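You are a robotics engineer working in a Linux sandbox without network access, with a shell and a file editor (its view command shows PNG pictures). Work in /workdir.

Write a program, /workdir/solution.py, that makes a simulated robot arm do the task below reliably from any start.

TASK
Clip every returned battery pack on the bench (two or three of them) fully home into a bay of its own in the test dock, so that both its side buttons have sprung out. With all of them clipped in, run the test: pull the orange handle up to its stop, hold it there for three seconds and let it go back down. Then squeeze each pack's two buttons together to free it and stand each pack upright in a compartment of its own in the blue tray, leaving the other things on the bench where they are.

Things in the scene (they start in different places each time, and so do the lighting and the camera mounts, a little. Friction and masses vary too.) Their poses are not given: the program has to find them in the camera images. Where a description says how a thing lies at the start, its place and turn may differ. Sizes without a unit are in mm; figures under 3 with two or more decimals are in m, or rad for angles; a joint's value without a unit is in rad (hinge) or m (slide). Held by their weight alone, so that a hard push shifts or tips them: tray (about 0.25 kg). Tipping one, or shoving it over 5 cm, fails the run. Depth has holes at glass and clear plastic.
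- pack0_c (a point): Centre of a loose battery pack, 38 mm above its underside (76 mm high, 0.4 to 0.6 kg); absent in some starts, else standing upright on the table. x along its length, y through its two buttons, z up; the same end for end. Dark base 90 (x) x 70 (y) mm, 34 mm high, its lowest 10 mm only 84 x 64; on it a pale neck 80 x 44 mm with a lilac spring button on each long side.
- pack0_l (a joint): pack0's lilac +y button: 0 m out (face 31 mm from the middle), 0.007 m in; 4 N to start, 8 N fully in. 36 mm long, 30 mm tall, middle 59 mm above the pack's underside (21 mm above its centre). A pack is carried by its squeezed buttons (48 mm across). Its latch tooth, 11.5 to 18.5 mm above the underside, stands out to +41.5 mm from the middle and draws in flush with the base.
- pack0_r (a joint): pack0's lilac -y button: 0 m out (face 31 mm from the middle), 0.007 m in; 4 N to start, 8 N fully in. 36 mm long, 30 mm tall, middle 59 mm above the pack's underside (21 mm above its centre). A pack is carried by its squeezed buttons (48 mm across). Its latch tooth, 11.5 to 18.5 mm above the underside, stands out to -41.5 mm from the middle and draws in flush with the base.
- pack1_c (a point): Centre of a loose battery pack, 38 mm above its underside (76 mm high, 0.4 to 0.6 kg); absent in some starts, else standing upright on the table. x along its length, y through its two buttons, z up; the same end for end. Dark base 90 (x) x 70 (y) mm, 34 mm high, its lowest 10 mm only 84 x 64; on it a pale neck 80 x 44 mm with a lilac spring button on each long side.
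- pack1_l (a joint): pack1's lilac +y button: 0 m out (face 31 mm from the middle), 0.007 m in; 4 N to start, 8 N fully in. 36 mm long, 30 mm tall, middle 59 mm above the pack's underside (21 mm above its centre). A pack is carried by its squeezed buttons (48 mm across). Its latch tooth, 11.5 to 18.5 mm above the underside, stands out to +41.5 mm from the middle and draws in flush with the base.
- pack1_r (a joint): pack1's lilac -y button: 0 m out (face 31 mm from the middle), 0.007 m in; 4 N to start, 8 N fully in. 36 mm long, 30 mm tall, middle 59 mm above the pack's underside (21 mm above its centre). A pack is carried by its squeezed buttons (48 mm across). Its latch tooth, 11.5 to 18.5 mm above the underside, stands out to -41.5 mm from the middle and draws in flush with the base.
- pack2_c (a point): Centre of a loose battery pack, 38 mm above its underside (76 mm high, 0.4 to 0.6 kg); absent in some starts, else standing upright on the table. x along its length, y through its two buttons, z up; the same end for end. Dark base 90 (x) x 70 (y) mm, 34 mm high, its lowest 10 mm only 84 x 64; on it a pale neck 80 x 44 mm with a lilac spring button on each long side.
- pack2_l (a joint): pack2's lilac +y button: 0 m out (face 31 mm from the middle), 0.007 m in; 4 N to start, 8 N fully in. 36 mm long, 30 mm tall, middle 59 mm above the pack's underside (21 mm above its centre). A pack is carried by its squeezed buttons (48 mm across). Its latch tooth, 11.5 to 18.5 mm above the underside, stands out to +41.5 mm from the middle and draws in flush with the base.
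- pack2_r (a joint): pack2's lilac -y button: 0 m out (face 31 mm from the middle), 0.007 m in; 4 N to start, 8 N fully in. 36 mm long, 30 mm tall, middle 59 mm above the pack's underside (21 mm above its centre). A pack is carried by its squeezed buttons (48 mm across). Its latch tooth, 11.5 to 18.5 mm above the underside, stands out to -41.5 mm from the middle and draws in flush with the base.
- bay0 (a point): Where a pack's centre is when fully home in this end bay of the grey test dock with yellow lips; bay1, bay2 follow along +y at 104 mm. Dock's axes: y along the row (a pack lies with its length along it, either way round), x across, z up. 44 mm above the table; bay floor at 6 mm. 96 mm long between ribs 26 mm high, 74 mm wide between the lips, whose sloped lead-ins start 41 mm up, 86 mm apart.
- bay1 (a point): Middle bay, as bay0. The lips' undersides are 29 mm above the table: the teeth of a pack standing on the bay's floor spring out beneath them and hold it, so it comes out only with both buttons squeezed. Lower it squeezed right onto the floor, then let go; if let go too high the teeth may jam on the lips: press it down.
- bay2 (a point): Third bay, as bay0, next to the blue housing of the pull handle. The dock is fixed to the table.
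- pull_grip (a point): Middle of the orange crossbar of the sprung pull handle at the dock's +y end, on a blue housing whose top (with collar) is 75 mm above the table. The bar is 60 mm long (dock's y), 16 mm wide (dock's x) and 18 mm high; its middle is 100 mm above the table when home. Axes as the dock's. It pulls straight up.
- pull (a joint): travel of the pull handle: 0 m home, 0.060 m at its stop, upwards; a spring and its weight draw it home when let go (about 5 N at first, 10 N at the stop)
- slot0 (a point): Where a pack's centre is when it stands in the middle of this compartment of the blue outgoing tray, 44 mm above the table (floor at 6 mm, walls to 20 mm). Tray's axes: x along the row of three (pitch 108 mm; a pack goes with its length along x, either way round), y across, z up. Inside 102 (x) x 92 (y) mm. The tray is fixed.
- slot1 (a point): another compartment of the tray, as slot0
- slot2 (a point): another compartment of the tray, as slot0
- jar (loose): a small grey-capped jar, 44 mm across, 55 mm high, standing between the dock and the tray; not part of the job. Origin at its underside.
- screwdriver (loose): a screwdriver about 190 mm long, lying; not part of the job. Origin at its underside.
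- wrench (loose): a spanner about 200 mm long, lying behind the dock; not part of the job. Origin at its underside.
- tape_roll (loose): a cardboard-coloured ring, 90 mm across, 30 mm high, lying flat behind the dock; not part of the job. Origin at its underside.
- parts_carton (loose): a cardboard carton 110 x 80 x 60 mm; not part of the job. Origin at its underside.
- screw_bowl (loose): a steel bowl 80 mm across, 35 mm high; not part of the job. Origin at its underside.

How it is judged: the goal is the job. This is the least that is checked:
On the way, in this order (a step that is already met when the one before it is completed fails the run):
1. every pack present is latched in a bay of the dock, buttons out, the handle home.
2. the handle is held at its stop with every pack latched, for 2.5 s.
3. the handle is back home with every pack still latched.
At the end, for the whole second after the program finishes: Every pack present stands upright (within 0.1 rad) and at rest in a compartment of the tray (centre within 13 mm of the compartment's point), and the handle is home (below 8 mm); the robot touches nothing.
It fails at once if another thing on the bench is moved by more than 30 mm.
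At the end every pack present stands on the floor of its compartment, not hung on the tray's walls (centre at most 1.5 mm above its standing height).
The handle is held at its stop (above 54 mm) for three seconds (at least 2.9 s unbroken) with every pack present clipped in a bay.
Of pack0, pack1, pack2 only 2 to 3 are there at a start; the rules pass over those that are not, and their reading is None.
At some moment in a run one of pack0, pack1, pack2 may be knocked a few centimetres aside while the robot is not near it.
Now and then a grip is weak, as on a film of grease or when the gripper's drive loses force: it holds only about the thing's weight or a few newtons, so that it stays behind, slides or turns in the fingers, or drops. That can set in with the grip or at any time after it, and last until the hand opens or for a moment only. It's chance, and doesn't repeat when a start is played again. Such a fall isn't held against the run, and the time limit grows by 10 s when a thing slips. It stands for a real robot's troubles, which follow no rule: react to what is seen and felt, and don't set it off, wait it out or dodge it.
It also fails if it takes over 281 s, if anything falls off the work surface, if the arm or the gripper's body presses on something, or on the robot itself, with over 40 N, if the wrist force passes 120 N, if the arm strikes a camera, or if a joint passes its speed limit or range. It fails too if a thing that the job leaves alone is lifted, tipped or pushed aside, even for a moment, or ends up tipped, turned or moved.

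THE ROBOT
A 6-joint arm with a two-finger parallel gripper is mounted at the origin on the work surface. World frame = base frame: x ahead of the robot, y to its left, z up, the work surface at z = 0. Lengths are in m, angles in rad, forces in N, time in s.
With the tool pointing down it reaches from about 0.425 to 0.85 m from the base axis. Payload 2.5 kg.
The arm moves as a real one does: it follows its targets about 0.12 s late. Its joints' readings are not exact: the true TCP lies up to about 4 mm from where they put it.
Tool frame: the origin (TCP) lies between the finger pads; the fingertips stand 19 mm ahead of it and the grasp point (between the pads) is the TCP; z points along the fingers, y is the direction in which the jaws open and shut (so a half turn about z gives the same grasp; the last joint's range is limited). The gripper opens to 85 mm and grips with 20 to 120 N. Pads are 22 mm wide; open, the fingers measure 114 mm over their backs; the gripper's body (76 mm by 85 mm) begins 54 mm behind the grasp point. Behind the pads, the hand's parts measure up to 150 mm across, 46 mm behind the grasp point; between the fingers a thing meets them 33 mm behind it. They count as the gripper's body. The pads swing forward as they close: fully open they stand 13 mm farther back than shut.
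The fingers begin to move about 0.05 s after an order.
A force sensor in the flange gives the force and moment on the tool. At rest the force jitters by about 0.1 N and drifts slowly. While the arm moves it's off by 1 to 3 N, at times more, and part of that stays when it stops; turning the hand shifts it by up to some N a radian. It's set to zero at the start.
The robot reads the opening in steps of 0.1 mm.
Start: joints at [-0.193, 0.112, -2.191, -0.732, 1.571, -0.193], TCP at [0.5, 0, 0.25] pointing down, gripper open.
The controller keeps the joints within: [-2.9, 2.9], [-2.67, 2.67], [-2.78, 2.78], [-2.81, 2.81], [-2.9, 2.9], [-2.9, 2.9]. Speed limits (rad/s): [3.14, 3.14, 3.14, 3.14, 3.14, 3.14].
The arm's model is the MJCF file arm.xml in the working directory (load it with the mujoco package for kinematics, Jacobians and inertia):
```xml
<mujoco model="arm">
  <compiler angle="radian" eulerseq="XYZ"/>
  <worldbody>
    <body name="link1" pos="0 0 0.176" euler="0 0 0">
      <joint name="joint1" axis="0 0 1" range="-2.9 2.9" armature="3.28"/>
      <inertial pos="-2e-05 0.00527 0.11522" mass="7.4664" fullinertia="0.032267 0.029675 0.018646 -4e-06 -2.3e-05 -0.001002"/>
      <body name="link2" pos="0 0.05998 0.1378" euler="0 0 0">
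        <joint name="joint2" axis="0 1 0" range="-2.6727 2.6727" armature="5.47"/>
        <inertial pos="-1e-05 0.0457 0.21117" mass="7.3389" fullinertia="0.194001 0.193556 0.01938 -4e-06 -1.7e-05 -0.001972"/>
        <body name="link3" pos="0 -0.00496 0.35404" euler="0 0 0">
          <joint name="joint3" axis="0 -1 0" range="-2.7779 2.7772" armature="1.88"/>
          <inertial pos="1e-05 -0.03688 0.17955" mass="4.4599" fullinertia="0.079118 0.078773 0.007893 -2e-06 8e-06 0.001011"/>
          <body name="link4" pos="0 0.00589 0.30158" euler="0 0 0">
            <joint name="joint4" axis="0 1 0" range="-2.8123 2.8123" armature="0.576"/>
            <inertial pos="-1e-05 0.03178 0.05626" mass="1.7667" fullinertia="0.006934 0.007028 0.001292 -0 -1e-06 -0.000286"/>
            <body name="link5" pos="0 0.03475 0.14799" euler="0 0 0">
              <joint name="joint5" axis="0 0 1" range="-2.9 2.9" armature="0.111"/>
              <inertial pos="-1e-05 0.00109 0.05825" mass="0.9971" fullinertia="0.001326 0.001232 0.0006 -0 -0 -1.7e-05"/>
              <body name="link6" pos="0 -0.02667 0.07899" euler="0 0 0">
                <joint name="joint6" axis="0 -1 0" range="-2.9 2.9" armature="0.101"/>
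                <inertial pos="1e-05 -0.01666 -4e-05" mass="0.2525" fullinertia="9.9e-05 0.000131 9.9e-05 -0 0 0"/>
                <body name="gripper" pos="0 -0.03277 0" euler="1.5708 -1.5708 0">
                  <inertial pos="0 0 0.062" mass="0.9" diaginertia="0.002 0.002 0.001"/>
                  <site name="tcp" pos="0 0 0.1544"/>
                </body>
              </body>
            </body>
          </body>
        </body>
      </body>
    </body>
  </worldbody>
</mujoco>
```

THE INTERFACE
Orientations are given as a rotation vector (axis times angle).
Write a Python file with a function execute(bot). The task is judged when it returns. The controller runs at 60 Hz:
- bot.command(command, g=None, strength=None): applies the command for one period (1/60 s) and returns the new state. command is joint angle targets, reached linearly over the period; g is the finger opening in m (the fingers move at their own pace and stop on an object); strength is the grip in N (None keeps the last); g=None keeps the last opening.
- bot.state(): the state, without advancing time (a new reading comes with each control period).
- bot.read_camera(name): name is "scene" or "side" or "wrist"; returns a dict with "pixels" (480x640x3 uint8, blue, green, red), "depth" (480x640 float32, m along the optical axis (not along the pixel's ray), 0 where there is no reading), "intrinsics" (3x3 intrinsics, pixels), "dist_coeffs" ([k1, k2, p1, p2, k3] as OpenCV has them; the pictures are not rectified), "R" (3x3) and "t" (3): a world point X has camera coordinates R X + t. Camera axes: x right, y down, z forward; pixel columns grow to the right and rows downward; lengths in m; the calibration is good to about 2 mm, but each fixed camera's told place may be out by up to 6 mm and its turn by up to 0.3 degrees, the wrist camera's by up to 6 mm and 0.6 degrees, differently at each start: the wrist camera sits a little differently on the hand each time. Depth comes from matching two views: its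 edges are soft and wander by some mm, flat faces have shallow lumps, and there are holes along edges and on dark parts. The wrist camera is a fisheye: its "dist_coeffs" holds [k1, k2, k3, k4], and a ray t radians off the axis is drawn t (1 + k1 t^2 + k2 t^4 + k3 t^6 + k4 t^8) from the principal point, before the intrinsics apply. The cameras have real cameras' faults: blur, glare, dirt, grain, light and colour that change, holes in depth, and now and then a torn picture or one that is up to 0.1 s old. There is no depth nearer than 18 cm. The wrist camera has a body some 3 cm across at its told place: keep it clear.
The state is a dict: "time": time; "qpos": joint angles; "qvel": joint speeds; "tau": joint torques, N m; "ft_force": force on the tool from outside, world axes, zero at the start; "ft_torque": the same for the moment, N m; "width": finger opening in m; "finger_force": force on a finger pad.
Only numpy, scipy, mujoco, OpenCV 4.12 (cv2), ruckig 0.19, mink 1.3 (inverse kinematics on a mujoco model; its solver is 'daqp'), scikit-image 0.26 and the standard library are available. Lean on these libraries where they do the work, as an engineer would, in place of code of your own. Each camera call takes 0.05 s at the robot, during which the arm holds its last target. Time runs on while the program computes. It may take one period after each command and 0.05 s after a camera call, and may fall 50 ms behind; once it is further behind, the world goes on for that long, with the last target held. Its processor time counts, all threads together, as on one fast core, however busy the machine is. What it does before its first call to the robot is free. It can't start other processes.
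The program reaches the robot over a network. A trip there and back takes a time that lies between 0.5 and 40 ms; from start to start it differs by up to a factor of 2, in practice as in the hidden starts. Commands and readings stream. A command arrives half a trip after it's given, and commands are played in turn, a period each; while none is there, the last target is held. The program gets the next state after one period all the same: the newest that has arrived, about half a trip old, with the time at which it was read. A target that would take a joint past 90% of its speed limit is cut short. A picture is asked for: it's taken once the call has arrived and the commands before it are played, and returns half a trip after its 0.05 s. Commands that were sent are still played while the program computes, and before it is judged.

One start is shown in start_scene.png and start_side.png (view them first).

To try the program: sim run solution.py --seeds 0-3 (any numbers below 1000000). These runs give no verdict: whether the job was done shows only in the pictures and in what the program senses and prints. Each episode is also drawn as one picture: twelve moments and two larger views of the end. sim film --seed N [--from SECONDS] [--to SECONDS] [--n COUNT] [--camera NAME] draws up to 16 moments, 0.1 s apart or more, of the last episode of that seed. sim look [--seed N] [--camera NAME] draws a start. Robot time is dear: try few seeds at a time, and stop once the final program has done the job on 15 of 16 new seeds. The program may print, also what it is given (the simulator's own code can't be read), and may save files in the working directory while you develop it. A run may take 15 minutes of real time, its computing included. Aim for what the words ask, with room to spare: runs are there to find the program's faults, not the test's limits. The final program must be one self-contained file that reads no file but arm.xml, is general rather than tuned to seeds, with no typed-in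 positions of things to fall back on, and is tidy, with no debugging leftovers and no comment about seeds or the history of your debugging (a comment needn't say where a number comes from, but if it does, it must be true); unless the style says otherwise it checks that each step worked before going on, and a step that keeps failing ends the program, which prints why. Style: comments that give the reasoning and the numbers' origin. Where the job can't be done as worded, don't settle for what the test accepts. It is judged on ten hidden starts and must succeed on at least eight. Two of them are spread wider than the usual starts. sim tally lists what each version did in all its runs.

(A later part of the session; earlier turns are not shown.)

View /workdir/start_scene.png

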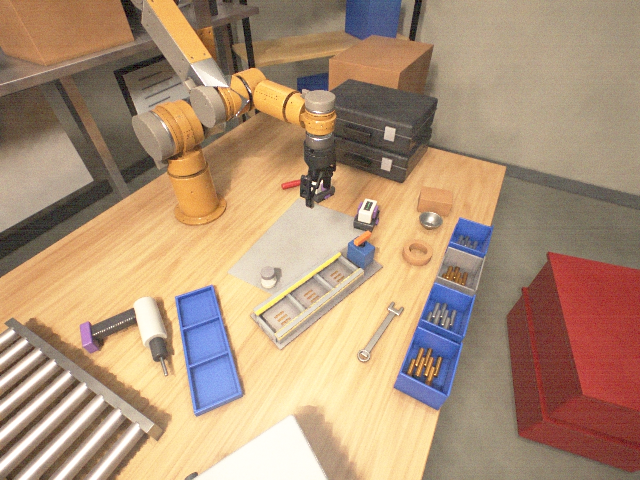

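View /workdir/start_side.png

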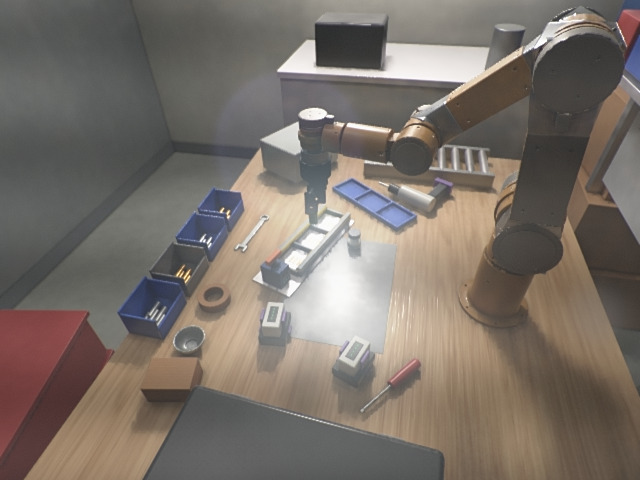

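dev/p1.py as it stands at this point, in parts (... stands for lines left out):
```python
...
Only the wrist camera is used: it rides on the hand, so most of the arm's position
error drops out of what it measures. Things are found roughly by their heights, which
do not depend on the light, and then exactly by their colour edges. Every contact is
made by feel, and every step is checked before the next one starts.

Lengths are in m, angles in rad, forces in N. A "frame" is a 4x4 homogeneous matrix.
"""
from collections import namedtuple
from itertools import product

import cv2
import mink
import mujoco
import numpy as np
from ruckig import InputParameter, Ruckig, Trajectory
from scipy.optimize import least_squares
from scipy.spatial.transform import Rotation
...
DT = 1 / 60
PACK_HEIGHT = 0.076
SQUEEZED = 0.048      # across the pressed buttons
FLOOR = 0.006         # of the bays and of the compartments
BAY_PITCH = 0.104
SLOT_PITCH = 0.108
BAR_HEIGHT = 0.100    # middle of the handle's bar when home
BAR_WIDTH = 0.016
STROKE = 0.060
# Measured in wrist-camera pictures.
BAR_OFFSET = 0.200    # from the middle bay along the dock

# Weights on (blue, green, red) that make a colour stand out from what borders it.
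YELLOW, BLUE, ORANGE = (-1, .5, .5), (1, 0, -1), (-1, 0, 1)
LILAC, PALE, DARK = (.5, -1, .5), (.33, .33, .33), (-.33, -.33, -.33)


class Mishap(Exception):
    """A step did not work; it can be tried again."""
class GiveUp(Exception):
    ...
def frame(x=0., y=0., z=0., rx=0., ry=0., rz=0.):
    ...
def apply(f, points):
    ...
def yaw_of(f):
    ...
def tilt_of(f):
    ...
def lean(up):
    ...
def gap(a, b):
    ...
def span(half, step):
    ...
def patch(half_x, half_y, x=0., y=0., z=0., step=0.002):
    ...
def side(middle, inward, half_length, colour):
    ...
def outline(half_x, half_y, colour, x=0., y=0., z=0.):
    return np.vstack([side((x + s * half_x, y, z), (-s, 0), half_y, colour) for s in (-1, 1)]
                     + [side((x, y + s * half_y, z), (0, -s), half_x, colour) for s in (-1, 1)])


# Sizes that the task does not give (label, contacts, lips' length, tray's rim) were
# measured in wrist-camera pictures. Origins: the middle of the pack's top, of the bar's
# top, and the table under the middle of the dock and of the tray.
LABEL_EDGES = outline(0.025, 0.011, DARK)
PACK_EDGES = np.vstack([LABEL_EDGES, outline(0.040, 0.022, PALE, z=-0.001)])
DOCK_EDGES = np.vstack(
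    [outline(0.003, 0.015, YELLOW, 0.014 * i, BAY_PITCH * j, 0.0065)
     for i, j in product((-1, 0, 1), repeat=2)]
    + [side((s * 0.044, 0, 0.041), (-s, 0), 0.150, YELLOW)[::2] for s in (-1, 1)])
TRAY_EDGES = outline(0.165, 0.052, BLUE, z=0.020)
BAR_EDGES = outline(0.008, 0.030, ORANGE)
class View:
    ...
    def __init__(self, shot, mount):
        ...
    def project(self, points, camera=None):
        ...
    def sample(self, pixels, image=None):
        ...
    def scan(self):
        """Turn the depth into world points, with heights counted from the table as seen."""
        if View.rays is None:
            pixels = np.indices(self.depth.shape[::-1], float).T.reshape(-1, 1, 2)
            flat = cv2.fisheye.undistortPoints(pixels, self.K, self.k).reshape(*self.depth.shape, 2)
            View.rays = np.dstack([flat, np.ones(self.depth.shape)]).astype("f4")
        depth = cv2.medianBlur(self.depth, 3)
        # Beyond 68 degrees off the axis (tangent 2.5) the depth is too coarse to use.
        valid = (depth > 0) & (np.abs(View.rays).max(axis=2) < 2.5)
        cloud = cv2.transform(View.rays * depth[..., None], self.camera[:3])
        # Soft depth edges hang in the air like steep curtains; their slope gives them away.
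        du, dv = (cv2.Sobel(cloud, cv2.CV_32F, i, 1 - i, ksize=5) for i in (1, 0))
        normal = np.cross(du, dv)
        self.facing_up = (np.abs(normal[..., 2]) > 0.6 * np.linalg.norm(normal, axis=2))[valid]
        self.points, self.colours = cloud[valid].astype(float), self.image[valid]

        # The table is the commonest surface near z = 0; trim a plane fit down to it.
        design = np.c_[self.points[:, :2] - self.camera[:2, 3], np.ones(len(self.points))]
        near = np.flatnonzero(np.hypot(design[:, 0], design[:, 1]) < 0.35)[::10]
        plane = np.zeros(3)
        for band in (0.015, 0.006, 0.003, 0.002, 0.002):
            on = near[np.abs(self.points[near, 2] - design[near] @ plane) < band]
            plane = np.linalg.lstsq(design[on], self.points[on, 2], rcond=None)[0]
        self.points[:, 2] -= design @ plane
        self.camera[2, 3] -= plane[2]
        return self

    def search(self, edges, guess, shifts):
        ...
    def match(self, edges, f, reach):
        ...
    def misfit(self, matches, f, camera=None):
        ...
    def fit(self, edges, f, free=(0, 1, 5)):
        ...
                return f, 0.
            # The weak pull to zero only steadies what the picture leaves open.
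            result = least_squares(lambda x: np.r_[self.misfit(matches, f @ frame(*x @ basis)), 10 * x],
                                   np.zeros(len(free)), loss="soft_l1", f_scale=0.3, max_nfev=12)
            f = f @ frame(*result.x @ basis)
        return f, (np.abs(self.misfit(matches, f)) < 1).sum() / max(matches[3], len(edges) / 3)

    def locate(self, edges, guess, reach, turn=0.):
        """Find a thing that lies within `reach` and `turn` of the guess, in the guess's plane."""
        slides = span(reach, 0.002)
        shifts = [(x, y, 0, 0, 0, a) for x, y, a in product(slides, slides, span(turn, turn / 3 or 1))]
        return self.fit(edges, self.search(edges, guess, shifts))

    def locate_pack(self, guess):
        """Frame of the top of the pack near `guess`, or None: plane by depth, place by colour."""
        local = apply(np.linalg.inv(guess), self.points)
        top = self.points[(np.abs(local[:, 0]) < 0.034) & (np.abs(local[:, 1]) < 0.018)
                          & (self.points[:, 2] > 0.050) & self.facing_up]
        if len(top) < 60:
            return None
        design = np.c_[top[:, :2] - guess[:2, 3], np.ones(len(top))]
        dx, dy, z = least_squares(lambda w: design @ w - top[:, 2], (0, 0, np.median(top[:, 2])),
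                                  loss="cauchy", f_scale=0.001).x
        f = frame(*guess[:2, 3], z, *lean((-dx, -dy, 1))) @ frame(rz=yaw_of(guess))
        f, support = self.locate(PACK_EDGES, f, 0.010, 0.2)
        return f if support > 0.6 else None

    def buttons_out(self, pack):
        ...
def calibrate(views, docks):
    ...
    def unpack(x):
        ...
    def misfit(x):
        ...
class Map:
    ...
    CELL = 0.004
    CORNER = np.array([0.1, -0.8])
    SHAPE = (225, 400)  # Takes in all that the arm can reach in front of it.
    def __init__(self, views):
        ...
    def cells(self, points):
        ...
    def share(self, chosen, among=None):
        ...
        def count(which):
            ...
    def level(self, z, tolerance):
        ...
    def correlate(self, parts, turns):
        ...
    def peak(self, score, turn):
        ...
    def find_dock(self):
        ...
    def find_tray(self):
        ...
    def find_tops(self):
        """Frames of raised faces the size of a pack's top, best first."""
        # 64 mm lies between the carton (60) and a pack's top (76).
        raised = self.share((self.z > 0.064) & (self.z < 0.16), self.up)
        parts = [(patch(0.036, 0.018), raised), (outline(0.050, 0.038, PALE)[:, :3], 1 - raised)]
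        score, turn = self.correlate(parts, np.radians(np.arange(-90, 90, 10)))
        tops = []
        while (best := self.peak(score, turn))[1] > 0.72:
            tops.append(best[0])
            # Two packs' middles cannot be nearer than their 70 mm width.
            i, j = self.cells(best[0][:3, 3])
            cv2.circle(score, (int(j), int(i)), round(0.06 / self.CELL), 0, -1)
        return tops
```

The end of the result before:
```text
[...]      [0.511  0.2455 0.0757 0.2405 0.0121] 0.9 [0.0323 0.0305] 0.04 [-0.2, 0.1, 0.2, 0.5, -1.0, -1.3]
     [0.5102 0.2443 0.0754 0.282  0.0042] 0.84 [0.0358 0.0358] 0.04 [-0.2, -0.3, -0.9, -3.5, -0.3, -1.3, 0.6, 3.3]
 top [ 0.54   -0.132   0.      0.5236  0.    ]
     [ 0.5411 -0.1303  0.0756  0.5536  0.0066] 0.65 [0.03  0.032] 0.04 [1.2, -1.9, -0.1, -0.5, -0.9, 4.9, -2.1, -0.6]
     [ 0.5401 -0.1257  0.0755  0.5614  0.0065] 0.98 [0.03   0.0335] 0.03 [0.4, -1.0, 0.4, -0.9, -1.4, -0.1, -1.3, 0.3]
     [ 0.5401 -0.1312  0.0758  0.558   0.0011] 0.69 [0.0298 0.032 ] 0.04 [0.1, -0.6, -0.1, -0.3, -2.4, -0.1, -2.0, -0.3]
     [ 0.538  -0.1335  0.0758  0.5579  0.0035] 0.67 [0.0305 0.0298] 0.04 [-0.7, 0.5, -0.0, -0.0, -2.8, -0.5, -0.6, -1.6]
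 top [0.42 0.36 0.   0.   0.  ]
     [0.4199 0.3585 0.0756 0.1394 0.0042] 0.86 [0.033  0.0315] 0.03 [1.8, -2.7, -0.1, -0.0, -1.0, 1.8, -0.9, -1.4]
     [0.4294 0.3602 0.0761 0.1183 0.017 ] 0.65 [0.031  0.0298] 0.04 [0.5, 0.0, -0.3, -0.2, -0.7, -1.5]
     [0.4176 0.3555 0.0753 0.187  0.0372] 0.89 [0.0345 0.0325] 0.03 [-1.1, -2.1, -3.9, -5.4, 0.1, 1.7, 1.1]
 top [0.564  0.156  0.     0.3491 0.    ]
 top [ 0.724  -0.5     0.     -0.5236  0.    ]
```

```bash
cd /workdir; python - <<'E'
s=open('dev/p1.py').read()
s=s.replace("side((s * 0.044, 0, 0.041)","side((s * 0.043, 0, 0.041)")
s=s.replace("outline(0.040, 0.022, PALE, z=-0.001)","outline(0.039, 0.021, PALE)")
s=s.replace("""        self.camera[2, 3] -= plane[2]
""","")
s=s.replace('''    def locate(self, edges, guess, reach, turn=0.):
        """Find a thing that lies within `reach` and `turn` of the guess, in the guess's plane."""
        slides = span(reach, 0.002)
        shifts = [(x, y, 0, 0, 0, a) for x, y, a in product(slides, slides, span(turn, turn / 3 or 1))]
        return self.fit(edges, self.search(edges, guess, shifts))
''','''    def search_plane(self, edges, guess, reach, turn):
        """Search within `reach` and `turn` of the guess, in the guess's own plane."""
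        slides, turns = span(reach, 0.002), span(turn, turn / 4)
        return self.search(edges, guess, [(x, y, 0, 0, 0, a) for x, y, a in product(slides, slides, turns)])

    def locate(self, edges, guess):
        """Frame and support of the dock, the tray or the bar, from a guess that is good to
        12 mm (camera mount plus map cell) and 0.07 rad (the map's step in turn)."""
        return self.fit(edges, self.search_plane(edges, guess, 0.012, 0.07))
''')
s=s.replace('''        f, support = self.locate(PACK_EDGES, f, 0.010, 0.2)
        return f if support > 0.6 else None''','''        # The top's own outline is rounded: good for searching, but the label is sharper.
        f, support = self.fit(LABEL_EDGES, self.search_plane(PACK_EDGES, f, 0.010, 0.25))
        return f if support > 0.7 else None''')
s=s.replace('''        parts = [(patch(0.036, 0.018), raised), (outline(0.050, 0.038, PALE)[:, :3], 1 - raised)]''','''        around = outline(0.050, 0.038, PALE)[:, :3]
        parts = [(patch(0.036, 0.018), raised), (around, 1 - self.share(self.z > 0.064, self.up))]''')
open('dev/p1.py','w').write(s)
E
cat > dev/p2.py <<'E'


# ---------------------------------------------------------------- the arm

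# A "pose" of the hand is (x, y, z, lean x, lean y, yaw), the yaw not wrapped so that it says
# which way round to turn. As a frame, the hand has its z up, like the things it grips.

def pose_frame(pose):
    return frame(*pose[:5]) @ frame(rz=pose[5])


def frame_pose(f):
    rx, ry = lean(f[:3, 2])
    return np.array([*f[:3, 3], rx, ry, yaw_of(frame(rx=-rx, ry=-ry) @ f)])


def at_height(pose, z):
    return np.r_[pose[:2], z, pose[3:]]


def between(a, b, share):
    """Poses on the way from a to b. The way arcs round the base, as a straight one
    could cut inside the arm's least reach."""
    share = np.asarray(share)[..., None]
    pose = a + share * (b - a)
    start, end = complex(*a[:2]), complex(*b[:2])
    place = (abs(start) + share * (abs(end) - abs(start))) * np.exp(
        1j * (np.angle(start) + share * np.angle(end / start)))
    pose[..., :2] = np.concatenate([place.real, place.imag], axis=-1)
    return pose


def joint6(pose):
    """Joint 6 for an upright hand; the tool lies 96 mm beside the arm's plane (arm.xml)."""
    return np.arctan2(pose[1], pose[0]) - np.arcsin(0.096 / np.hypot(*pose[:2])) - pose[5]


class Arm:
    """Streams hand poses to the robot and keeps its latest readings."""

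    FINGERS_DOWN = frame(rx=np.pi)

    def __init__(self, bot):
        self.bot = bot
        self.kinematics = mink.Configuration(mujoco.MjModel.from_xml_path("arm.xml"))
        self.task = mink.FrameTask("tcp", "site", position_cost=1., orientation_cost=1.)
        self.limits = [mink.ConfigurationLimit(self.kinematics.model)]
        self.state = bot.state()
        self.kinematics.update(np.array(self.state["qpos"]))
        self.reader = mink.Configuration(self.kinematics.model)
        self.pose = frame_pose(self.hand())
        self.opening, self.strength = 0.085, GRIP_FORCE
        self.forces = deque([np.zeros(3)] * 12, maxlen=12)
        self.zero = np.zeros(3)

    def hand(self):
        """The hand's frame by the joints' readings."""
        self.reader.update(np.array(self.state["qpos"]))
        return self.reader.get_transform_frame_to_world("tcp", "site").as_matrix() @ self.FINGERS_DOWN

    @property
    def width(self):
        return self.state["width"]

    @property
    def force(self):
        """Outside force on the hand since the last tare, averaged over three readings."""
        return np.mean(list(self.forces)[-3:], axis=0) - self.zero

    def tare(self):
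        """Zero the force at rest: every move leaves an error of some N behind."""
        self.wait(0.2)
        self.zero = np.mean(self.forces, axis=0)

    def step(self, pose):
        self.pose = np.array(pose)
        self.task.set_target(mink.SE3.from_matrix(pose_frame(pose) @ self.FINGERS_DOWN))
        for _ in range(2):
            velocity = mink.solve_ik(self.kinematics, [self.task], DT, "daqp", limits=self.limits)
            self.kinematics.integrate_inplace(velocity, DT)
        self.state = self.bot.command(self.kinematics.q, self.opening, self.strength)
        self.forces.append(np.array(self.state["ft_force"]))

    def wait(self, seconds):
        for _ in range(round(seconds / DT)):
            self.step(self.pose)

    def move(self, goal, speed=0.35, stop=None):
        """Move smoothly to `goal`; returns False if `stop()` ended the move early."""
        start = self.pose
        # A turn counts as a way of 0.2 m per rad: 1.75 rad/s at full speed, of 3.14 allowed.
        length = max(np.linalg.norm(goal[:3] - start[:3]), 0.2 * np.linalg.norm(goal[3:] - start[3:]), 1e-4)
        plan, profile = InputParameter(1), Trajectory(1)
        plan.target_position = [length]
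        plan.max_velocity, plan.max_acceleration, plan.max_jerk = [speed], [0.8], [6.]
        Ruckig(1).calculate(plan, profile)
        for t in np.arange(DT, profile.duration + DT, DT):
            self.step(between(start, goal, profile.at_time(min(t, profile.duration))[0][0] / length))
            if stop and stop():
                self.halt()
                return False
        return True

    def halt(self):
        """Take back the lead that the target has over the arm."""
        start, here = self.pose, np.r_[self.hand()[:3, 3], self.pose[3:]]
        for share in np.linspace(0, 1, 7)[1:]:
            self.step(between(start, here, share))

    def settle(self):
        """Wait out the arm's lag of 0.12 s and the network's, and then for it to stand still."""
        self.wait(0.2)
        for _ in range(60):
            if np.abs(self.state["qvel"]).max() < 0.01:
                break
            self.step(self.pose)

    def comply(self, climb=0.):
        """One period at the vertical speed `climb`, giving way to sideways force.

        Forces under 3 N may be the sensor's error and are ignored.
        """
        push = self.force[:2]
        size = np.linalg.norm(push)
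        give = push / max(size, 1e-9) * min(GIVE * max(size - 3, 0), 0.01)
        self.step(self.pose + DT * np.r_[give, climb, 0, 0, 0])

    def grip(self, opening):
        """Set the fingers and wait until they stand, letting the hand centre itself."""
        self.opening = opening
        widths = deque(maxlen=15)
        for _ in range(150):
            self.comply()
            widths.append(self.width)
            if len(widths) == widths.maxlen and np.ptp(widths) < 0.0003:
                break


# ---------------------------------------------------------------- the job

class Job:
    def __init__(self, bot):
        self.bot, self.arm = bot, Arm(bot)
        self.mount = np.eye(4)
        self.dock = self.tray = None
        self.map = None       # The first survey, for its heights of everything but the packs.
        self.hazard = None    # Cells with loose things that a falling pack must not hit.
        self.packs = []       # Frames of the packs' tops, as last seen.
        self.count = 2        # The most packs seen at once; the task promises two at least.

    def run(self):
        self.retry("finding the dock and the tray", self.find_fixtures)
        self.retry("measuring the dock", self.measure_dock)
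        self.fill(self.bays, latching=True)
        self.retry("the test", self.run_test)
        self.fill(self.compartments, latching=False)

    def retry(self, name, action, tries=4):
        for _ in range(tries):
            try:
                return action()
            except Mishap as mishap:
                self.report(f"{name}: {mishap}")
                self.withdraw()
        raise GiveUp(f"{name} failed {tries} times")

    def report(self, text):
        print(f"[{self.arm.state['time']:5.1f} s] {text}")

    # ------------------------------------------------------------ getting about

    def withdraw(self):
        """Let go, and rise clear of everything in the work area."""
        arm = self.arm
        arm.tare()
        arm.grip(max(arm.opening, PACK_OPENING))
        arm.move(at_height(arm.pose, max(arm.pose[2], CRUISE)), 0.2)

    def travel(self, pose):
        """Move the empty hand, crossing the bench no lower than CRUISE."""
        self.arm.move(at_height(self.arm.pose, max(self.arm.pose[2], CRUISE)))
        self.arm.move(pose)

    def reach_for(self, f):
        """The hand's pose at frame `f`, in the better of the two half turns."""
        def cost(pose):
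            # The camera stands 75 mm ahead of, 23 mm beside and 124 mm above the grasp point.
            camera = apply(pose_frame(pose), patch(0.04, 0.04, 0.075, 0.023, step=0.008))
            strikes = self.map.height[self.map.cells(camera)].max() > pose[2] + 0.09
            # 2.5 rad leaves 0.4 to joint 6's limit, for corrections and a tilted hand.
            return abs(joint6(pose)) > 2.5, strikes, abs(pose[5] - self.arm.pose[5])
        return min((frame_pose(f) + (0, 0, 0, 0, 0, k * np.pi) for k in range(-2, 3)), key=cost)

    def shoot(self):
        """A picture at rest, after the 0.1 s by which a picture may be out of date."""
        self.arm.settle()
        self.arm.wait(0.1)
        return View(self.bot.read_camera("wrist"), self.mount)

    def hover(self, f, back, z):
        """Bring the upright hand over frame `f`, set `back` so that the fingers do not hide it."""
        pose = self.reach_for(frame(*f[:3, 3], rz=yaw_of(f)))
        self.travel(np.r_[apply(pose_frame(pose), np.array([-back, 0, 0]))[:2], z, pose[3:]])

    def measure(self, name, edges, guess):
        """Locate a thing from where the hand is. Returns its frame and the view.

        Two pictures in a row must agree to 1 mm, which a torn one would not.
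        """
        last = None
        for _ in range(5):
            view = self.shoot()
            f, support = view.locate(edges, guess) if last is None else view.fit(edges, last)
            if support > 0.6 and last is not None and gap(f, last) < 0.001:
                return f, view
            last = f if support > 0.6 else None
        raise Mishap(f"could not make out the {name}")

    # ------------------------------------------------------------ seeing

    def sweep(self):
        """Three overlapping views of the bench, starting on the side where the hand is."""
        views = []
        for bearing in np.array([0.55, 0, -0.55]) * (1 if self.arm.pose[1] > 0 else -1):
            # 0.28 m up, the fingers clear the tallest clutter (cases, 0.25 m).
            self.travel(np.array([0.47 * np.cos(bearing), 0.47 * np.sin(bearing), 0.28, 0, 0, bearing]))
            views.append(self.shoot().scan())
        return views, Map(views)

    def find_fixtures(self):
        views, self.map = self.sweep()
        (self.dock, dock_score), (self.tray, tray_score) = self.map.find_dock(), self.map.find_tray()
        if min(dock_score, tray_score) < 0.6:
            raise Mishap(f"poor matches (dock {dock_score:.2f}, tray {tray_score:.2f})")
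        self.find_packs(views, self.map)

        for pack in self.packs:
            self.map.height[self.map.cells(apply(pack, patch(0.053, 0.048)))] = 0
        loose = self.map.height > 0.008
        loose[self.map.cells(apply(self.dock, patch(0.075, 0.21, y=0.04)))] = False
        loose[self.map.cells(apply(self.tray, patch(0.18, 0.067)))] = False
        # Grown by 32 mm, for a pack that tumbles as it lands.
        self.hazard = cv2.dilate(loose.astype("u1"), cv2.getStructuringElement(cv2.MORPH_ELLIPSE, (17, 17)))

    def find_packs(self, views, bench):
        self.packs = []
        for top in bench.find_tops():
            if gap(top, self.dock @ frame(y=BAR_OFFSET)) < 0.045:
                continue  # The handle's housing is as high as a pack.
            pack = min(views, key=lambda view: gap(view.camera, top)).locate_pack(top)
            # A doubtful one gets a closer look, unless it is part of something tall.
            surroundings = bench.height[bench.cells(apply(top, patch(0.08, 0.08)))]
            if pack is None and surroundings.max() < CRUISE - 0.03:
                pack = self.look_at_pack(top)[0]
            if pack is not None and all(gap(pack, other) > 0.05 for other in self.packs):
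                self.packs.append(pack)
        self.count = max(self.count, len(self.packs))

    def look_at_pack(self, guess):
        """Close look for the pack at or near `guess`. Returns its frame (or None) and the view."""
        last = None
        self.hover(guess, 0.04, CRUISE + max(guess[2, 3] - PACK_HEIGHT, 0))
        for _ in range(5):
            view = self.shoot().scan()
            pack = view.locate_pack(guess)
            if pack is None:
                # It may have been knocked aside: take the nearest top, but not a neighbour's.
                others = [p for p in self.packs if gap(p, guess) > 0.05]
                tops = [t for t in Map([view]).find_tops()
                        if gap(t, guess) < 0.1 and all(gap(t, p) > 0.03 for p in others)]
                if tops:
                    guess = min(tops, key=lambda top: gap(top, guess))
                    self.hover(guess, 0.04, self.arm.pose[2])
            elif last is not None and gap(pack, last) < 0.001:
                return pack, view
            else:
                guess = pack
            last = pack
        return None, None

    def measure_dock(self):
        """Calibrate the camera's mount on the dock, and locate the dock with it."""
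        self.mount = np.eye(4)
        centre = np.r_[self.dock[:2, 3], CRUISE + 0.02, 0, 0, 0]
        views, docks = [], []
        for turn in (2.1, 0.7, -0.7, -2.1):  # Values of joint 6, well spread over its range.
            self.travel(np.r_[centre[:5], joint6(centre) - turn])
            dock, view = self.measure("dock", DOCK_EDGES, self.dock)
            views.append(view)
            docks.append(dock)
        mount, dock, error = calibrate(views, docks)
        # The task allows the mount 6 mm; the arm's own height error of up to 4 mm adds to it.
        if error > 0.5 or np.abs(mount[:3, 3]).max() > 0.012:
            raise Mishap(f"the views of the dock disagree ({error:.2f} pixels)")
        self.mount, self.dock = mount, frame(*dock[:2, 3], rz=yaw_of(dock))
        print("DBG mount", mount[:3,3], cv2.Rodrigues(mount[:3,:3])[0].ravel(), error, frame_pose(dock))

    def bays(self):
        """Frames of a pack's top when it is home in each bay."""
        return [self.dock @ frame(y=i * BAY_PITCH, z=FLOOR + PACK_HEIGHT, rz=np.pi / 2) for i in (-1, 0, 1)]

    def compartments(self):
        """The same for the tray, which is measured afresh since a push can shift it."""
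        def measure_tray():
            # With the camera right above it, the tray's rim is its outline.
            self.hover(self.tray @ frame(rz=np.pi / 2), 0.06, 0.22)
            return self.measure("tray", TRAY_EDGES, self.tray)[0]
        self.tray = self.retry("measuring the tray", measure_tray)
        return [self.tray @ frame(x=i * SLOT_PITCH, z=FLOOR + PACK_HEIGHT) for i in (-1, 0, 1)]

    # ------------------------------------------------------------ moving the packs

    @staticmethod
    def is_home(pack, place):
        """A pack caught on a lip, rib or wall stands at least 4.5 mm high or leans."""
        return gap(pack, place) < 0.010 and abs(pack[2, 3] - place[2, 3]) < 0.003 and tilt_of(pack) < 0.06

    def fill(self, find_places, latching):
        """Bring every pack to a place of its own, until a fresh survey finds them all there."""
        goal = "dock" if latching else "tray"
        places = find_places()
        done = set()  # Places whose pack has passed a close look.
        for _ in range(8):
            done = {i for i in done if any(self.is_home(p, places[i]) for p in self.packs)}
            if len(done) == self.count:
                return self.report(f"all {self.count} packs are in the {goal}")
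            try:
                for _ in range(len(self.packs) - len(done)):
                    astray = [n for n, p in enumerate(self.packs)
                              if not any(self.is_home(p, places[i]) for i in done)]
                    # The one with the most room first: that makes room for the rest.
                    done.add(self.transfer(max(astray, key=self.room), places, latching))
            except Mishap as mishap:
                self.report(f"filling the {goal}: {mishap}")
                self.withdraw()
                places = find_places()
            self.find_packs(*self.sweep())
        raise GiveUp(f"only {len(done)} of {self.count} packs are in the {goal} after 8 rounds; "
                     f"{len(self.packs)} can be seen top side up")

    def room(self, n):
        return min((gap(self.packs[n], p) for m, p in enumerate(self.packs) if m != n), default=1.)

    def inspect(self, n, places, latching):
        """Look closely at pack n; returns the index of the place in which it is home, or None."""
        pack, view = self.look_at_pack(self.packs[n])
        if pack is None:
            raise Mishap("a pack is not where it was expected")
        self.packs[n] = pack
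        print("DBG pack", frame_pose(pack), view.buttons_out(pack), [ (np.linalg.inv(p)@pack)[:3,3] for p in places if gap(p,pack)<.03])
        # Buttons that are out reach 31 mm. A tooth that rests against its lip (37 mm, with
        # 2 mm of play) keeps its button within 28.5 mm.
        if latching and view.buttons_out(pack).min() < 0.0293:
            return None
        return next((i for i, place in enumerate(places) if self.is_home(pack, place)), None)

    def transfer(self, n, places, latching):
        """Take pack n to a free place and check it there. Returns the place's index."""
        home = self.inspect(n, places, latching)
        if home is not None:
            return home
        others = self.packs[:n] + self.packs[n + 1:]
        # 75 mm: any nearer, and the other pack is in that place or across it.
        free = [place for place in places if all(gap(place, p) > 0.075 for p in others)]
        if not free:
            raise Mishap("no place is free")
        heights = self.heights(others, places)
        held = self.pick(self.packs[n], heights)
        place = self.carry(held, free, heights)
        self.packs[n] = place
        self.seat(held, place)
        self.withdraw()
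        home = self.inspect(n, places, latching)
        if home is None:
            raise Mishap("the pack did not go home")
        return home

    def heights(self, packs, places):
        """The bench's heights with the necks and buttons of `packs` drawn in."""
        heights = self.map.height.copy()
        for pack in packs:
            cells = self.map.cells(apply(pack, patch(0.040, 0.031)))
            heights[cells] = np.maximum(heights[cells], pack[2, 3] + 0.04 * np.sin(tilt_of(pack)))
        return heights

    def dropped(self):
        """The fingers have closed past the buttons (48 mm), onto the neck (44 mm) or nothing."""
        return self.arm.width < SQUEEZED - 0.003

    def pick(self, pack, heights):
        """Squeeze a pack's buttons. Returns the frame of its top in the hand's frame."""
        arm = self.arm
        if tilt_of(pack) < 0.05:  # Within the depth's noise of upright.
            pack = frame(*pack[:3, 3], rz=yaw_of(pack))
        # The hand's underside, from the task's sizes: fingertips 16 mm ahead of the grasp point
        # when part open, and the linkage out to 75 mm at 40 mm behind it.
        underside = np.vstack([patch(hx, 0.007, y=s * y, z=z) for s in (-1, 1) for hx, y, z in
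                               ((0.013, 0.046, -0.016), (0.016, 0.058, 0.015), (0.020, 0.070, 0.035))])
        underside = apply(pack @ frame(z=-GRIP_DEPTH), underside)
        # Grip higher if something is in the way; 14 mm higher still covers half the button.
        higher = np.clip((heights[self.map.cells(underside)] + 0.003 - underside[:, 2]).max(), 0, 0.014)
        grasp = self.reach_for(pack @ frame(z=higher - GRIP_DEPTH))
        above = np.r_[apply(pose_frame(grasp), np.array([0, 0, 0.05])), grasp[3:]]

        arm.opening = PACK_OPENING
        arm.move(above)
        arm.settle()
        arm.tare()
        if not arm.move(grasp, 0.04, stop=lambda: np.linalg.norm(arm.force) > 10):
            raise Mishap("the fingers met something on the way down to the pack")
        arm.settle()
        arm.tare()
        arm.grip(0.)
        if abs(arm.width - SQUEEZED) > 0.002:
            raise Mishap(f"the buttons are not squeezed (fingers {1000 * arm.width:.1f} mm apart)")

        if gap(pack, arm.hand()) > 0.02:
            raise Mishap("pushed aside")
        held = frame(z=GRIP_DEPTH - higher)
        view = self.shoot()
        f, support = view.fit(LABEL_EDGES, view.search_plane(LABEL_EDGES, arm.hand() @ held, 0.006, 0.04))
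        print("DBG held", higher, arm.width, frame_pose(np.linalg.inv(arm.hand()) @ f), support, arm.force, arm.pose-grasp)
        return held

    def plan_route(self, held, places, heights):
        """Choose a place and a way to it with one stop. Returns the place and three poses.

        A pack that is dropped should fall as short a way as possible and not onto anything
        loose, so the way goes round tall and loose things rather than over them.
        """
        start = self.arm.pose
        body = patch(0.051, 0.048, step=0.008)  # A pack with its teeth, and 6 mm to spare.
        shares = np.linspace(0, 1, 20)
        routes = []
        for place in places:
            goal = self.reach_for(place)
            low, high = np.minimum(start, goal)[:2] - 0.14, np.maximum(start, goal)[:2] + 0.14
            for x, y, yaw in product(*map(np.arange, low, high, (0.04, 0.04)), (start[5], goal[5])):
                stop = np.array([x, y, 0, 0, 0, yaw])
                if not 0.42 < np.hypot(x, y) < 0.8 or abs(joint6(stop)) > 2.6:
                    continue
                way = np.vstack([between(start, stop, shares), between(stop, goal, shares)])
                centres = way[:, 0] + 1j * way[:, 1]
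                swept = centres[:, None] + np.exp(1j * way[:, 5:]) * (body[:, 0] + 1j * body[:, 1])
                cells = self.map.cells(np.dstack([swept.real, swept.imag]))
                tallest = max(heights[cells].max(), 0.041)  # Never below the dock's lips.
                # Cost in metres of way: three times as much over the dock's edges and the
                # like, ten times near loose things, and 0.1 m for every 10 mm of height.
                risk = 1 + 2 * (heights[cells].max(axis=1) > 0.03) + 9 * self.hazard[cells].max(axis=1)
                routes.append((np.abs(np.diff(centres)) @ risk[1:] + 10 * tallest, tallest, stop, goal, place))
        _, tallest, stop, goal, place = min(routes, key=lambda route: route[0])
        z = max(tallest + CLEARANCE + PACK_HEIGHT - held[2, 3], start[2] + CLEARANCE)
        return place, [at_height(pose, z) for pose in (start, stop, goal)]

    def carry(self, held, places, heights):
        """Lift the gripped pack and bring it over one of `places`, which is returned."""
        arm = self.arm
        place, (lifted, *way) = self.plan_route(held, places, heights)
        print("DBG route", lifted, way)
        start = arm.pose
        # A pack weighs 6 N at most: 25 N means that it is still latched or wedged.
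        while arm.pose[2] < lifted[2] and not self.dropped():
            arm.comply(min(0.01 + 4 * (arm.pose[2] - start[2]), 0.05))
            if arm.force[2] < -25:
                arm.move(at_height(arm.pose, start[2]), 0.05)
                raise Mishap("the pack does not come free")
        arm.settle()
        print("DBG lifted", arm.force, arm.width)
        self.slip(held)
        for pose in way:
            arm.tare()
            if self.dropped() or not arm.move(pose, 0.25, lambda: self.dropped() or np.linalg.norm(arm.force) > 15):
                raise Mishap("the pack slipped out of the fingers" if self.dropped() else "the pack ran into something")
        return place

    def slip(self, held):
        view = self.shoot()
        hand = self.arm.hand()
        shifts = [(x, 0, z, 0, a, 0) for x, z, a in product(span(0.01, 0.002), np.arange(-0.03, 0.006, 0.002), span(0.3, 0.06))]
        f, support = view.fit(LABEL_EDGES, view.search(PACK_EDGES, hand @ held, shifts), (0, 1, 2, 4, 5))
        print("DBG slip", frame_pose(np.linalg.inv(hand) @ f), support)

    def seat(self, held, place):
        """Lower the held pack until it stands on the floor of `place`."""
        arm = self.arm
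        self.slip(held)
        goal = self.reach_for(place @ np.linalg.inv(held))
        arm.move(at_height(goal, arm.pose[2]))
        arm.settle()
        arm.tare()
        while arm.force[2] < SEAT_FORCE and arm.pose[2] > goal[2] - 0.007 and not self.dropped():
            arm.comply(-0.025 if arm.pose[2] > goal[2] + 0.014 else -0.008)
        print("DBG seat", arm.pose - goal, arm.hand()[2,3]-goal[2], arm.force)
        arm.settle()
        print("DBG seat", arm.pose - goal, arm.hand()[2,3]-goal[2], arm.force)

    # ------------------------------------------------------------ the test

    def run_test(self):
        arm = self.arm
        expected = self.dock @ frame(y=BAR_OFFSET, z=BAR_HEIGHT + 0.009)
        self.hover(expected @ frame(rz=np.pi / 2), 0.06, CRUISE + 0.02)
        bar, _ = self.measure("handle", BAR_EDGES, expected)
        print("DBG bar", frame_pose(np.linalg.inv(expected) @ bar))
        # The fingertips, 19 mm ahead, stay 7 mm above the collar.
        grasp = self.reach_for(frame(*bar[:2, 3], BAR_HEIGHT + 0.001, rz=yaw_of(self.dock) + np.pi / 2))
        arm.opening = 0.045
        arm.move(at_height(grasp, grasp[2] + 0.045))
        arm.settle()
        arm.tare()
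        if not arm.move(grasp, 0.04, stop=lambda: np.linalg.norm(arm.force) > 10):
            raise Mishap("the fingers met something on the way down to the handle")
        arm.settle()
        arm.tare()
        arm.grip(0.)
        if abs(arm.width - BAR_WIDTH) > 0.003:
            raise Mishap(f"the handle is not gripped (fingers {1000 * arm.width:.1f} mm apart)")
        held_for = 0.
        while held_for < 3.3:
            travel, pull = arm.pose[2] - grasp[2], -arm.force[2]
            if travel > STROKE + 0.012 or arm.width < BAR_WIDTH - 0.004:
                raise Mishap("the handle slipped")
            arm.comply(np.clip(0.0005 * (20 - pull), -0.005, 0.005) if travel > STROKE - 0.005 or pull > 15 else 0.03)
            held_for = held_for + DT if pull > 15 else 0.
        print("DBG hold", travel, pull, arm.force)
        while arm.pose[2] > grasp[2] + 0.001 and arm.force[2] < 5:
            arm.comply(-0.03)
        self.withdraw()


def execute(bot):
    try:
        Job(bot).run()
    except GiveUp as reason:
        print(f"Stopped: {reason}.")
E
python - <<'E'
s=open('dev/p1.py').read()
s=s.replace("from collections import namedtuple","from collections import deque")
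s=s.replace('''# Weights on (blue''','''GRIP_FORCE = 60.      # Far above the 8 N that a button takes, for friction to carry the pack.
PACK_OPENING = 0.074  # 6 mm clear of each button.
GRIP_DEPTH = 0.013    # Grasp point below a pack's top: fingertips 10 mm above its base.
CRUISE = 0.17         # Clears the handle (0.109), and leaves the camera over 18 cm from a pack.
CLEARANCE = 0.020     # Under a carried pack.
SEAT_FORCE = 10.      # The floor has taken the pack's weight (6 N at most) and more.
GIVE = 0.0003         # m/s per N

# Weights on (blue''')
open('solution.py','w').write(s+open('dev/p2.py').read())
E
cat > dev/rec.py <<'E'
import pickle, time as _t, traceback, os
exec(open('/workdir/solution.py').read())
np.set_printoptions(precision=4,suppress=True,linewidth=200)
_ex=execute
class Rec:
    def __init__(s,b): s.b=b; s.log=[]; s.shots=[]
    def state(s): return s.b.state()
    def command(s,q,g=None,strength=None):
        r=s.b.command(q,g,strength); s.log.append((np.array(q),g,r)); return r
    def read_camera(s,n):
        c=s.b.read_camera(n); c['state']=s.b.state(); s.shots.append(c); return c
def execute(bot):
    r=Rec(bot)
    try: _ex(r)
    except Exception: traceback.print_exc(); print(traceback.format_exc())
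    n='data/rec_%d.pk'%(int(_t.time()*1000)%10**8); print('saved',n)
    pickle.dump((r.log,r.shots),open(n,'wb'))
E
time sim run dev/rec.py --seeds 2
```

```text
seed 2: stopped at 171.79 s: the program stopped with an error, or used up its computing time (171.79 s, 17.21 s of it while the program computed)
  peaks (forces smoothed over 0.04 s; joint_speed as a share of its limit): {'wrist_N': 25.06, 'joint_speed': 0.61}
  printed:
    Traceback (most recent call last):
      File "/workdir/dev/rec.py", line 17, in execute
        pickle.dump((r.log,r.shots),open(n,'wb'))
        ~~~~~~~~~~~^^^^^^^^^^^^^^^^^^^^^^^^^^^^^^
    OSError: [Errno 27] File too large
    DBG mount [ 0.0002 -0.0051  0.0001] [ 0.0022 -0.0037 -0.0012] 0.11075187185166163 [ 0.6279 -0.1307  0.     -0.0031 -0.0042 -0.3504]
    DBG pack [ 0.5161  0.0041  0.0756  0.0002 -0.0008 -0.6288] [0.0295 0.0308] []
    [ 33.7 s] filling the dock: the buttons are not squeezed (fingers 43.4 mm apart)
    DBG pack [ 0.5154  0.0045  0.0757  0.0013  0.0002 -0.6289] [0.0295 0.0313] []
    [ 52.5 s] filling the dock: the buttons are not squeezed (fingers 43.4 mm apart)
    DBG pack [ 0.4925  0.0329  0.0756  0.0019 -0.0026 -0.6307] [0.0295 0.031 ] []
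    [ 71.5 s] filling the dock: the buttons are not squeezed (fingers 43.4 mm apart)
    DBG pack [ 0.4917  0.0334  0.0756  0.0034 -0.0036 -0.6323] [0.0295 0.031 ] []
    [ 90.7 s] filling the dock: the buttons are not squeezed (fingers 43.4 mm apart)
    DBG pack [ 0.491   0.0338  0.0756  0.0009 -0.0045 -0.6325] [0.0298 0.0313] []
    [104.0 s] filling the dock: the buttons are not squeezed (fingers 43.4 mm apart)
    DBG pack [ 0.4904  0.0344  0.0756 -0.001  -0.002  -0.6324] [0.0295 0.0313] []
    [122.8 s] filling the dock: the buttons are not squeezed (fingers 43.4 mm apart)
    DBG pack [ 0.4896  0.0351  0.0756  0.0004 -0.0008 -0.6322] [0.0298 0.0313] []
    [136.1 s] filling the dock: the buttons are not squeezed (fingers 43.4 mm apart)
    DBG pack [ 0.4889  0.0355  0.0756  0.0013 -0.0024 -0.6346] [0.0295 0.031 ] []
    [159.3 s] filling the dock: the buttons are not squeezed (fingers 43.4 mm apart)
    Stopped: only 0 of 3 packs are in the dock after 8 rounds; 3 can be seen top side up.
    saved data/rec_18255083.pk
seed 2 drawn, picture: /workdir/pics/film_5_2.png
1 run

real	2m56.925s
user	0m0.033s
sys	0m0.005s
```

View /workdir/pics/film_5_2.png

```bash
cd /workdir; ls -la data; python - <<'E'
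import pickle,pickletools,numpy as np,io
np.set_printoptions(precision=4,suppress=True,linewidth=200)
class U(pickle._Unpickler):pass
u=U(open('data/rec_18255083.pk','rb'))
try:u.load()
except Exception as e:print(repr(e)[:80])
log=[m for m in u.memo.values() if isinstance(m,list) and len(m)>3000][0]
for q,g,r in log[::3]:
    if 31.3<r['time']<34.3: print(round(r['time'],2),g,round(r['width'],4),round(r['finger_force'],1),r['ft_force'],r['ft_torque'])
E
```

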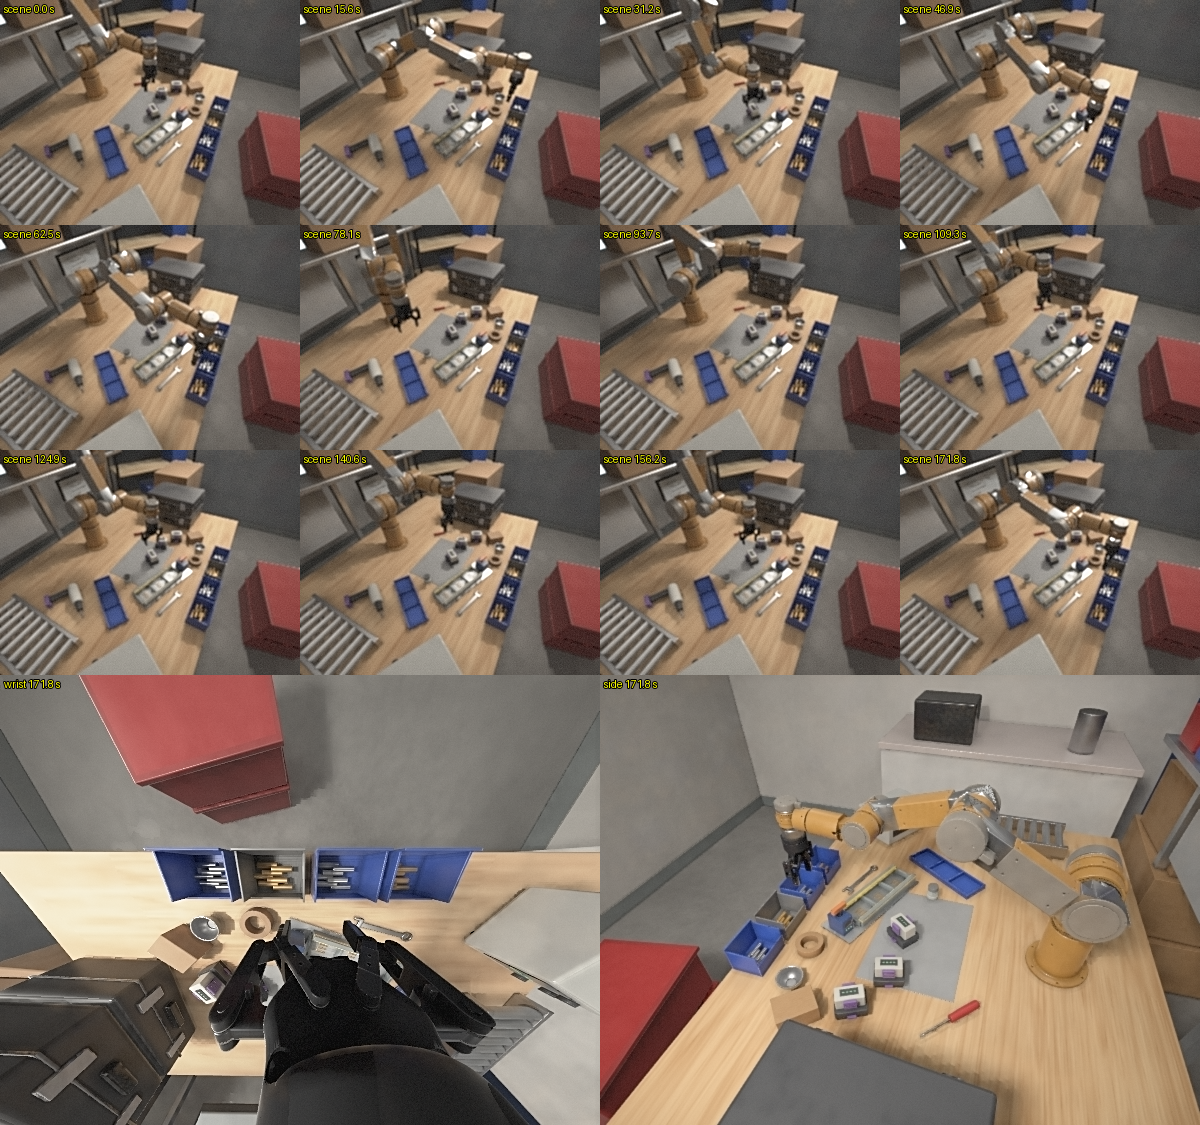

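```text
total 141192
drwxr-xr-x 2 agent agent     4096 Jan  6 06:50 .
drwxr-xr-x 5 agent agent     4096 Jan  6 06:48 ..
-rw-r--r-- 1 agent agent 19362871 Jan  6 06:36 cap0_68270.pk
-rw-r--r-- 1 agent agent 19362871 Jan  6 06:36 cap1_68373.pk
-rw-r--r-- 1 agent agent 19362871 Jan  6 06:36 cap2_68899.pk
-rw-r--r-- 1 agent agent 19362871 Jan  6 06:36 cap3_68937.pk
-rw-r--r-- 1 agent agent 67108864 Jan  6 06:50 rec_18255083.pk
EOFError()
31.32 0.074 0.074 0.0 [-1.0409 -1.8215 -0.0466] [-0.0037  0.0101  0.0143]
31.37 0.074 0.074 0.0 [-0.977  -1.3264 -0.245 ] [-0.0025  0.0062  0.0061]
31.42 0.074 0.074 0.0 [-1.2407 -1.3164 -0.0745] [ 0.0167  0.0177 -0.0049]
31.47 0.074 0.074 0.0 [-0.8308 -1.2396 -0.2895] [-0.0034  0.0013 -0.0021]
31.52 0.074 0.074 0.0 [-0.7141 -1.3652 -0.6772] [ 0.0261 -0.0027  0.0091]
31.57 0.074 0.074 0.0 [-1.5798 -1.4098 -0.2425] [ 0.012  -0.0141  0.002 ]
31.62 0.074 0.074 0.0 [-1.0039 -1.4878  0.5957] [-0.0013 -0.0087  0.0091]
31.67 0.074 0.074 0.0 [-0.8921 -1.9679  1.0772] [0.0125 0.0187 0.0074]
31.72 0.074 0.074 0.0 [-0.7893 -0.8508  0.4841] [ 0.0128 -0.0113 -0.0007]
31.77 0.074 0.074 0.0 [-0.9053 -1.9619 -0.7128] [ 0.0151  0.0142 -0.0008]
31.82 0.074 0.074 0.0 [-0.0486 -1.7413  0.2005] [ 0.0159 -0.0152  0.0218]
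31.87 0.074 0.074 0.0 [-0.9682 -1.0511 -0.2897] [ 0.002  -0.0127  0.0049]
31.92 0.074 0.074 0.0 [-1.2841 -1.5728  0.3583] [ 0.003  -0.0098  0.0003]
31.97 0.074 0.074 0.0 [-2.1348 -1.2124 -0.6685] [ 0.0196 -0.0152  0.0067]
32.02 0.074 0.074 0.0 [-2.0706 -0.802   0.2673] [ 0.012 -0.003 -0.01 ]
32.07 0.074 0.074 0.0 [-0.9261 -1.306  -0.4455] [0.0107 0.0023 0.0177]
32.12 0.074 0.074 0.0 [-1.6845 -2.0718 -0.8304] [ 0.021   0.0214 -0.0009]
32.17 0.074 0.074 0.0 [-1.2697 -0.6019  0.0487] [0.0082 0.0159 0.0189]
32.22 0.074 0.074 0.0 [-1.1046 -1.1034  0.503 ] [ 0.0217 -0.0001 -0.007 ]
32.27 0.074 0.074 0.0 [-0.4454 -1.2105  0.0798] [ 0.0137 -0.0083  0.0055]
32.32 0.074 0.074 0.0 [-0.7327 -1.1515 -0.3521] [ 0.0284 -0.0047  0.018 ]
32.37 0.074 0.074 0.0 [-0.3882 -1.2427  0.6166] [0.0118 0.0076 0.0008]
32.42 0.074 0.074 0.0 [-1.8844 -1.7331  0.5146] [ 0.0325  0.0015 -0.0076]
32.47 0.074 0.074 0.0 [-2.3782 -1.4788  0.3224] [-0.0011  0.0061  0.0035]
32.52 0.074 0.074 0.0 [-1.5369 -1.2929  0.6573] [ 0.0189  0.0058 -0.0078]
32.57 0.074 0.074 0.0 [-1.4478 -1.7012  0.1369] [ 0.0154  0.0022 -0.0028]
32.62 0.074 0.074 0.0 [-1.8213 -2.2511  0.1875] [0.0149 0.0019 0.0093]
32.67 0.074 0.074 0.0 [-1.4304 -1.3739  0.1095] [ 0.0224 -0.023  -0.0035]
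32.72 0.074 0.074 0.0 [-1.3107 -0.8323  0.3539] [ 0.0056  0.0152 -0.0129]
32.77 0.074 0.074 0.0 [-1.06   -1.6     0.2665] [ 0.0288  0.0041 -0.0131]
32.82 0.074 0.074 0.0 [-1.017  -1.2428 -0.4788] [ 0.0236 -0.0098 -0.0015]
32.87 0.074 0.074 0.0 [-1.5443 -1.1135 -0.0885] [ 0.0107  0.0086 -0.0022]
32.92 0.074 0.074 0.0 [-1.6975 -1.2754  0.1533] [ 0.0084  0.0153 -0.006 ]
32.97 0.074 0.074 0.0 [-1.4408 -0.9876  0.1995] [-0.0041  0.0055  0.0022]
33.02 0.074 0.074 0.0 [-1.2506 -1.2604  0.6024] [ 0.0113 -0.0109  0.009 ]
33.07 0.074 0.074 0.0 [-1.2514 -1.2962  0.5552] [ 0.007   0.0186 -0.0053]
33.12 0.074 0.074 0.0 [-1.3145 -1.2449  0.2346] [0.0026 0.0252 0.0201]
33.17 0.074 0.074 0.0 [-1.5234 -1.2439  0.3718] [ 0.0111  0.0034 -0.0074]
33.22 0.074 0.074 0.0 [-1.4627 -1.4639  0.255 ] [-0.0115 -0.0047  0.0206]
33.27 0.0 0.074 0.0 [-1.4635 -1.6339  0.4545] [0.0139 0.0047 0.0036]
33.32 0.0 0.0694 0.0 [-1.4169 -1.2793  0.1961] [ 0.0119 -0.0037  0.0034]
33.37 0.0 0.0624 0.7 [-1.4775 -2.5417  0.4738] [ 0.0623 -0.1366  0.0253]
33.42 0.0 0.055 5.8 [-4.1867  0.599  10.1945] [0.3593 0.6354 0.0108]
33.47 0.0 0.0475 11.0 [-8.3958 -4.4948 21.0928] [-0.2156  1.4884 -0.0061]
33.52 0.0 0.0434 63.2 [-7.8829  0.0267 21.9475] [ 0.018   1.7688 -0.016 ]
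33.57 0.0 0.0434 62.8 [-6.0227 -0.1503 17.448 ] [-0.0363  1.226  -0.0243]
33.62 0.0 0.0434 62.9 [-5.8266 -0.9032 19.5988] [-0.0927  1.1679 -0.0405]
33.67 0.0 0.0434 63.3 [-5.9588 -0.3782 21.0731] [-0.0294  1.1982 -0.029 ]
33.72 0.0 0.0434 63.2 [-5.8798 -0.9539 21.3639] [-0.0785  1.1639 -0.0351]
33.77 0.0 0.0434 63.3 [-5.6946 -0.6166 21.5497] [-0.049   1.1906 -0.0271]
33.82 0.0 0.0434 63.3 [-5.8093 -0.7636 21.1459] [-0.0567  1.1939 -0.0489]
33.87 0.0 0.0434 63.2 [-5.6939 -0.7917 21.1827] [-0.0863  1.1921 -0.026 ]
33.92 0.0 0.0434 63.3 [-5.8889 -0.9403 21.14  ] [-0.0426  1.1839 -0.0346]
33.97 0.074 0.0434 63.2 [-5.702  -0.959  21.1588] [-0.0736  1.1783 -0.0379]
34.02 0.074 0.0459 28.3 [ 0.3291 -2.0124  2.9212] [-0.1059 -0.2172  0.0409]
34.07 0.074 0.0529 6.0 [-0.2415  0.1922 -4.501 ] [ 0.1171 -0.0376  0.0228]
34.12 0.074 0.0602 3.8 [-1.2217 -0.3695 -5.0919] [0.0854 0.1038 0.0016]
34.17 0.074 0.0674 0.0 [-1.831  -2.2469 -0.2942] [-0.0305  0.0286  0.0125]
34.22 0.074 0.0734 0.0 [-0.4545 -1.2353  0.6002] [ 0.0216 -0.0447 -0.0061]
34.27 0.074 0.074 0.0 [-0.6405 -1.6801 -1.2889] [0.0443 0.0506 0.0119]
```

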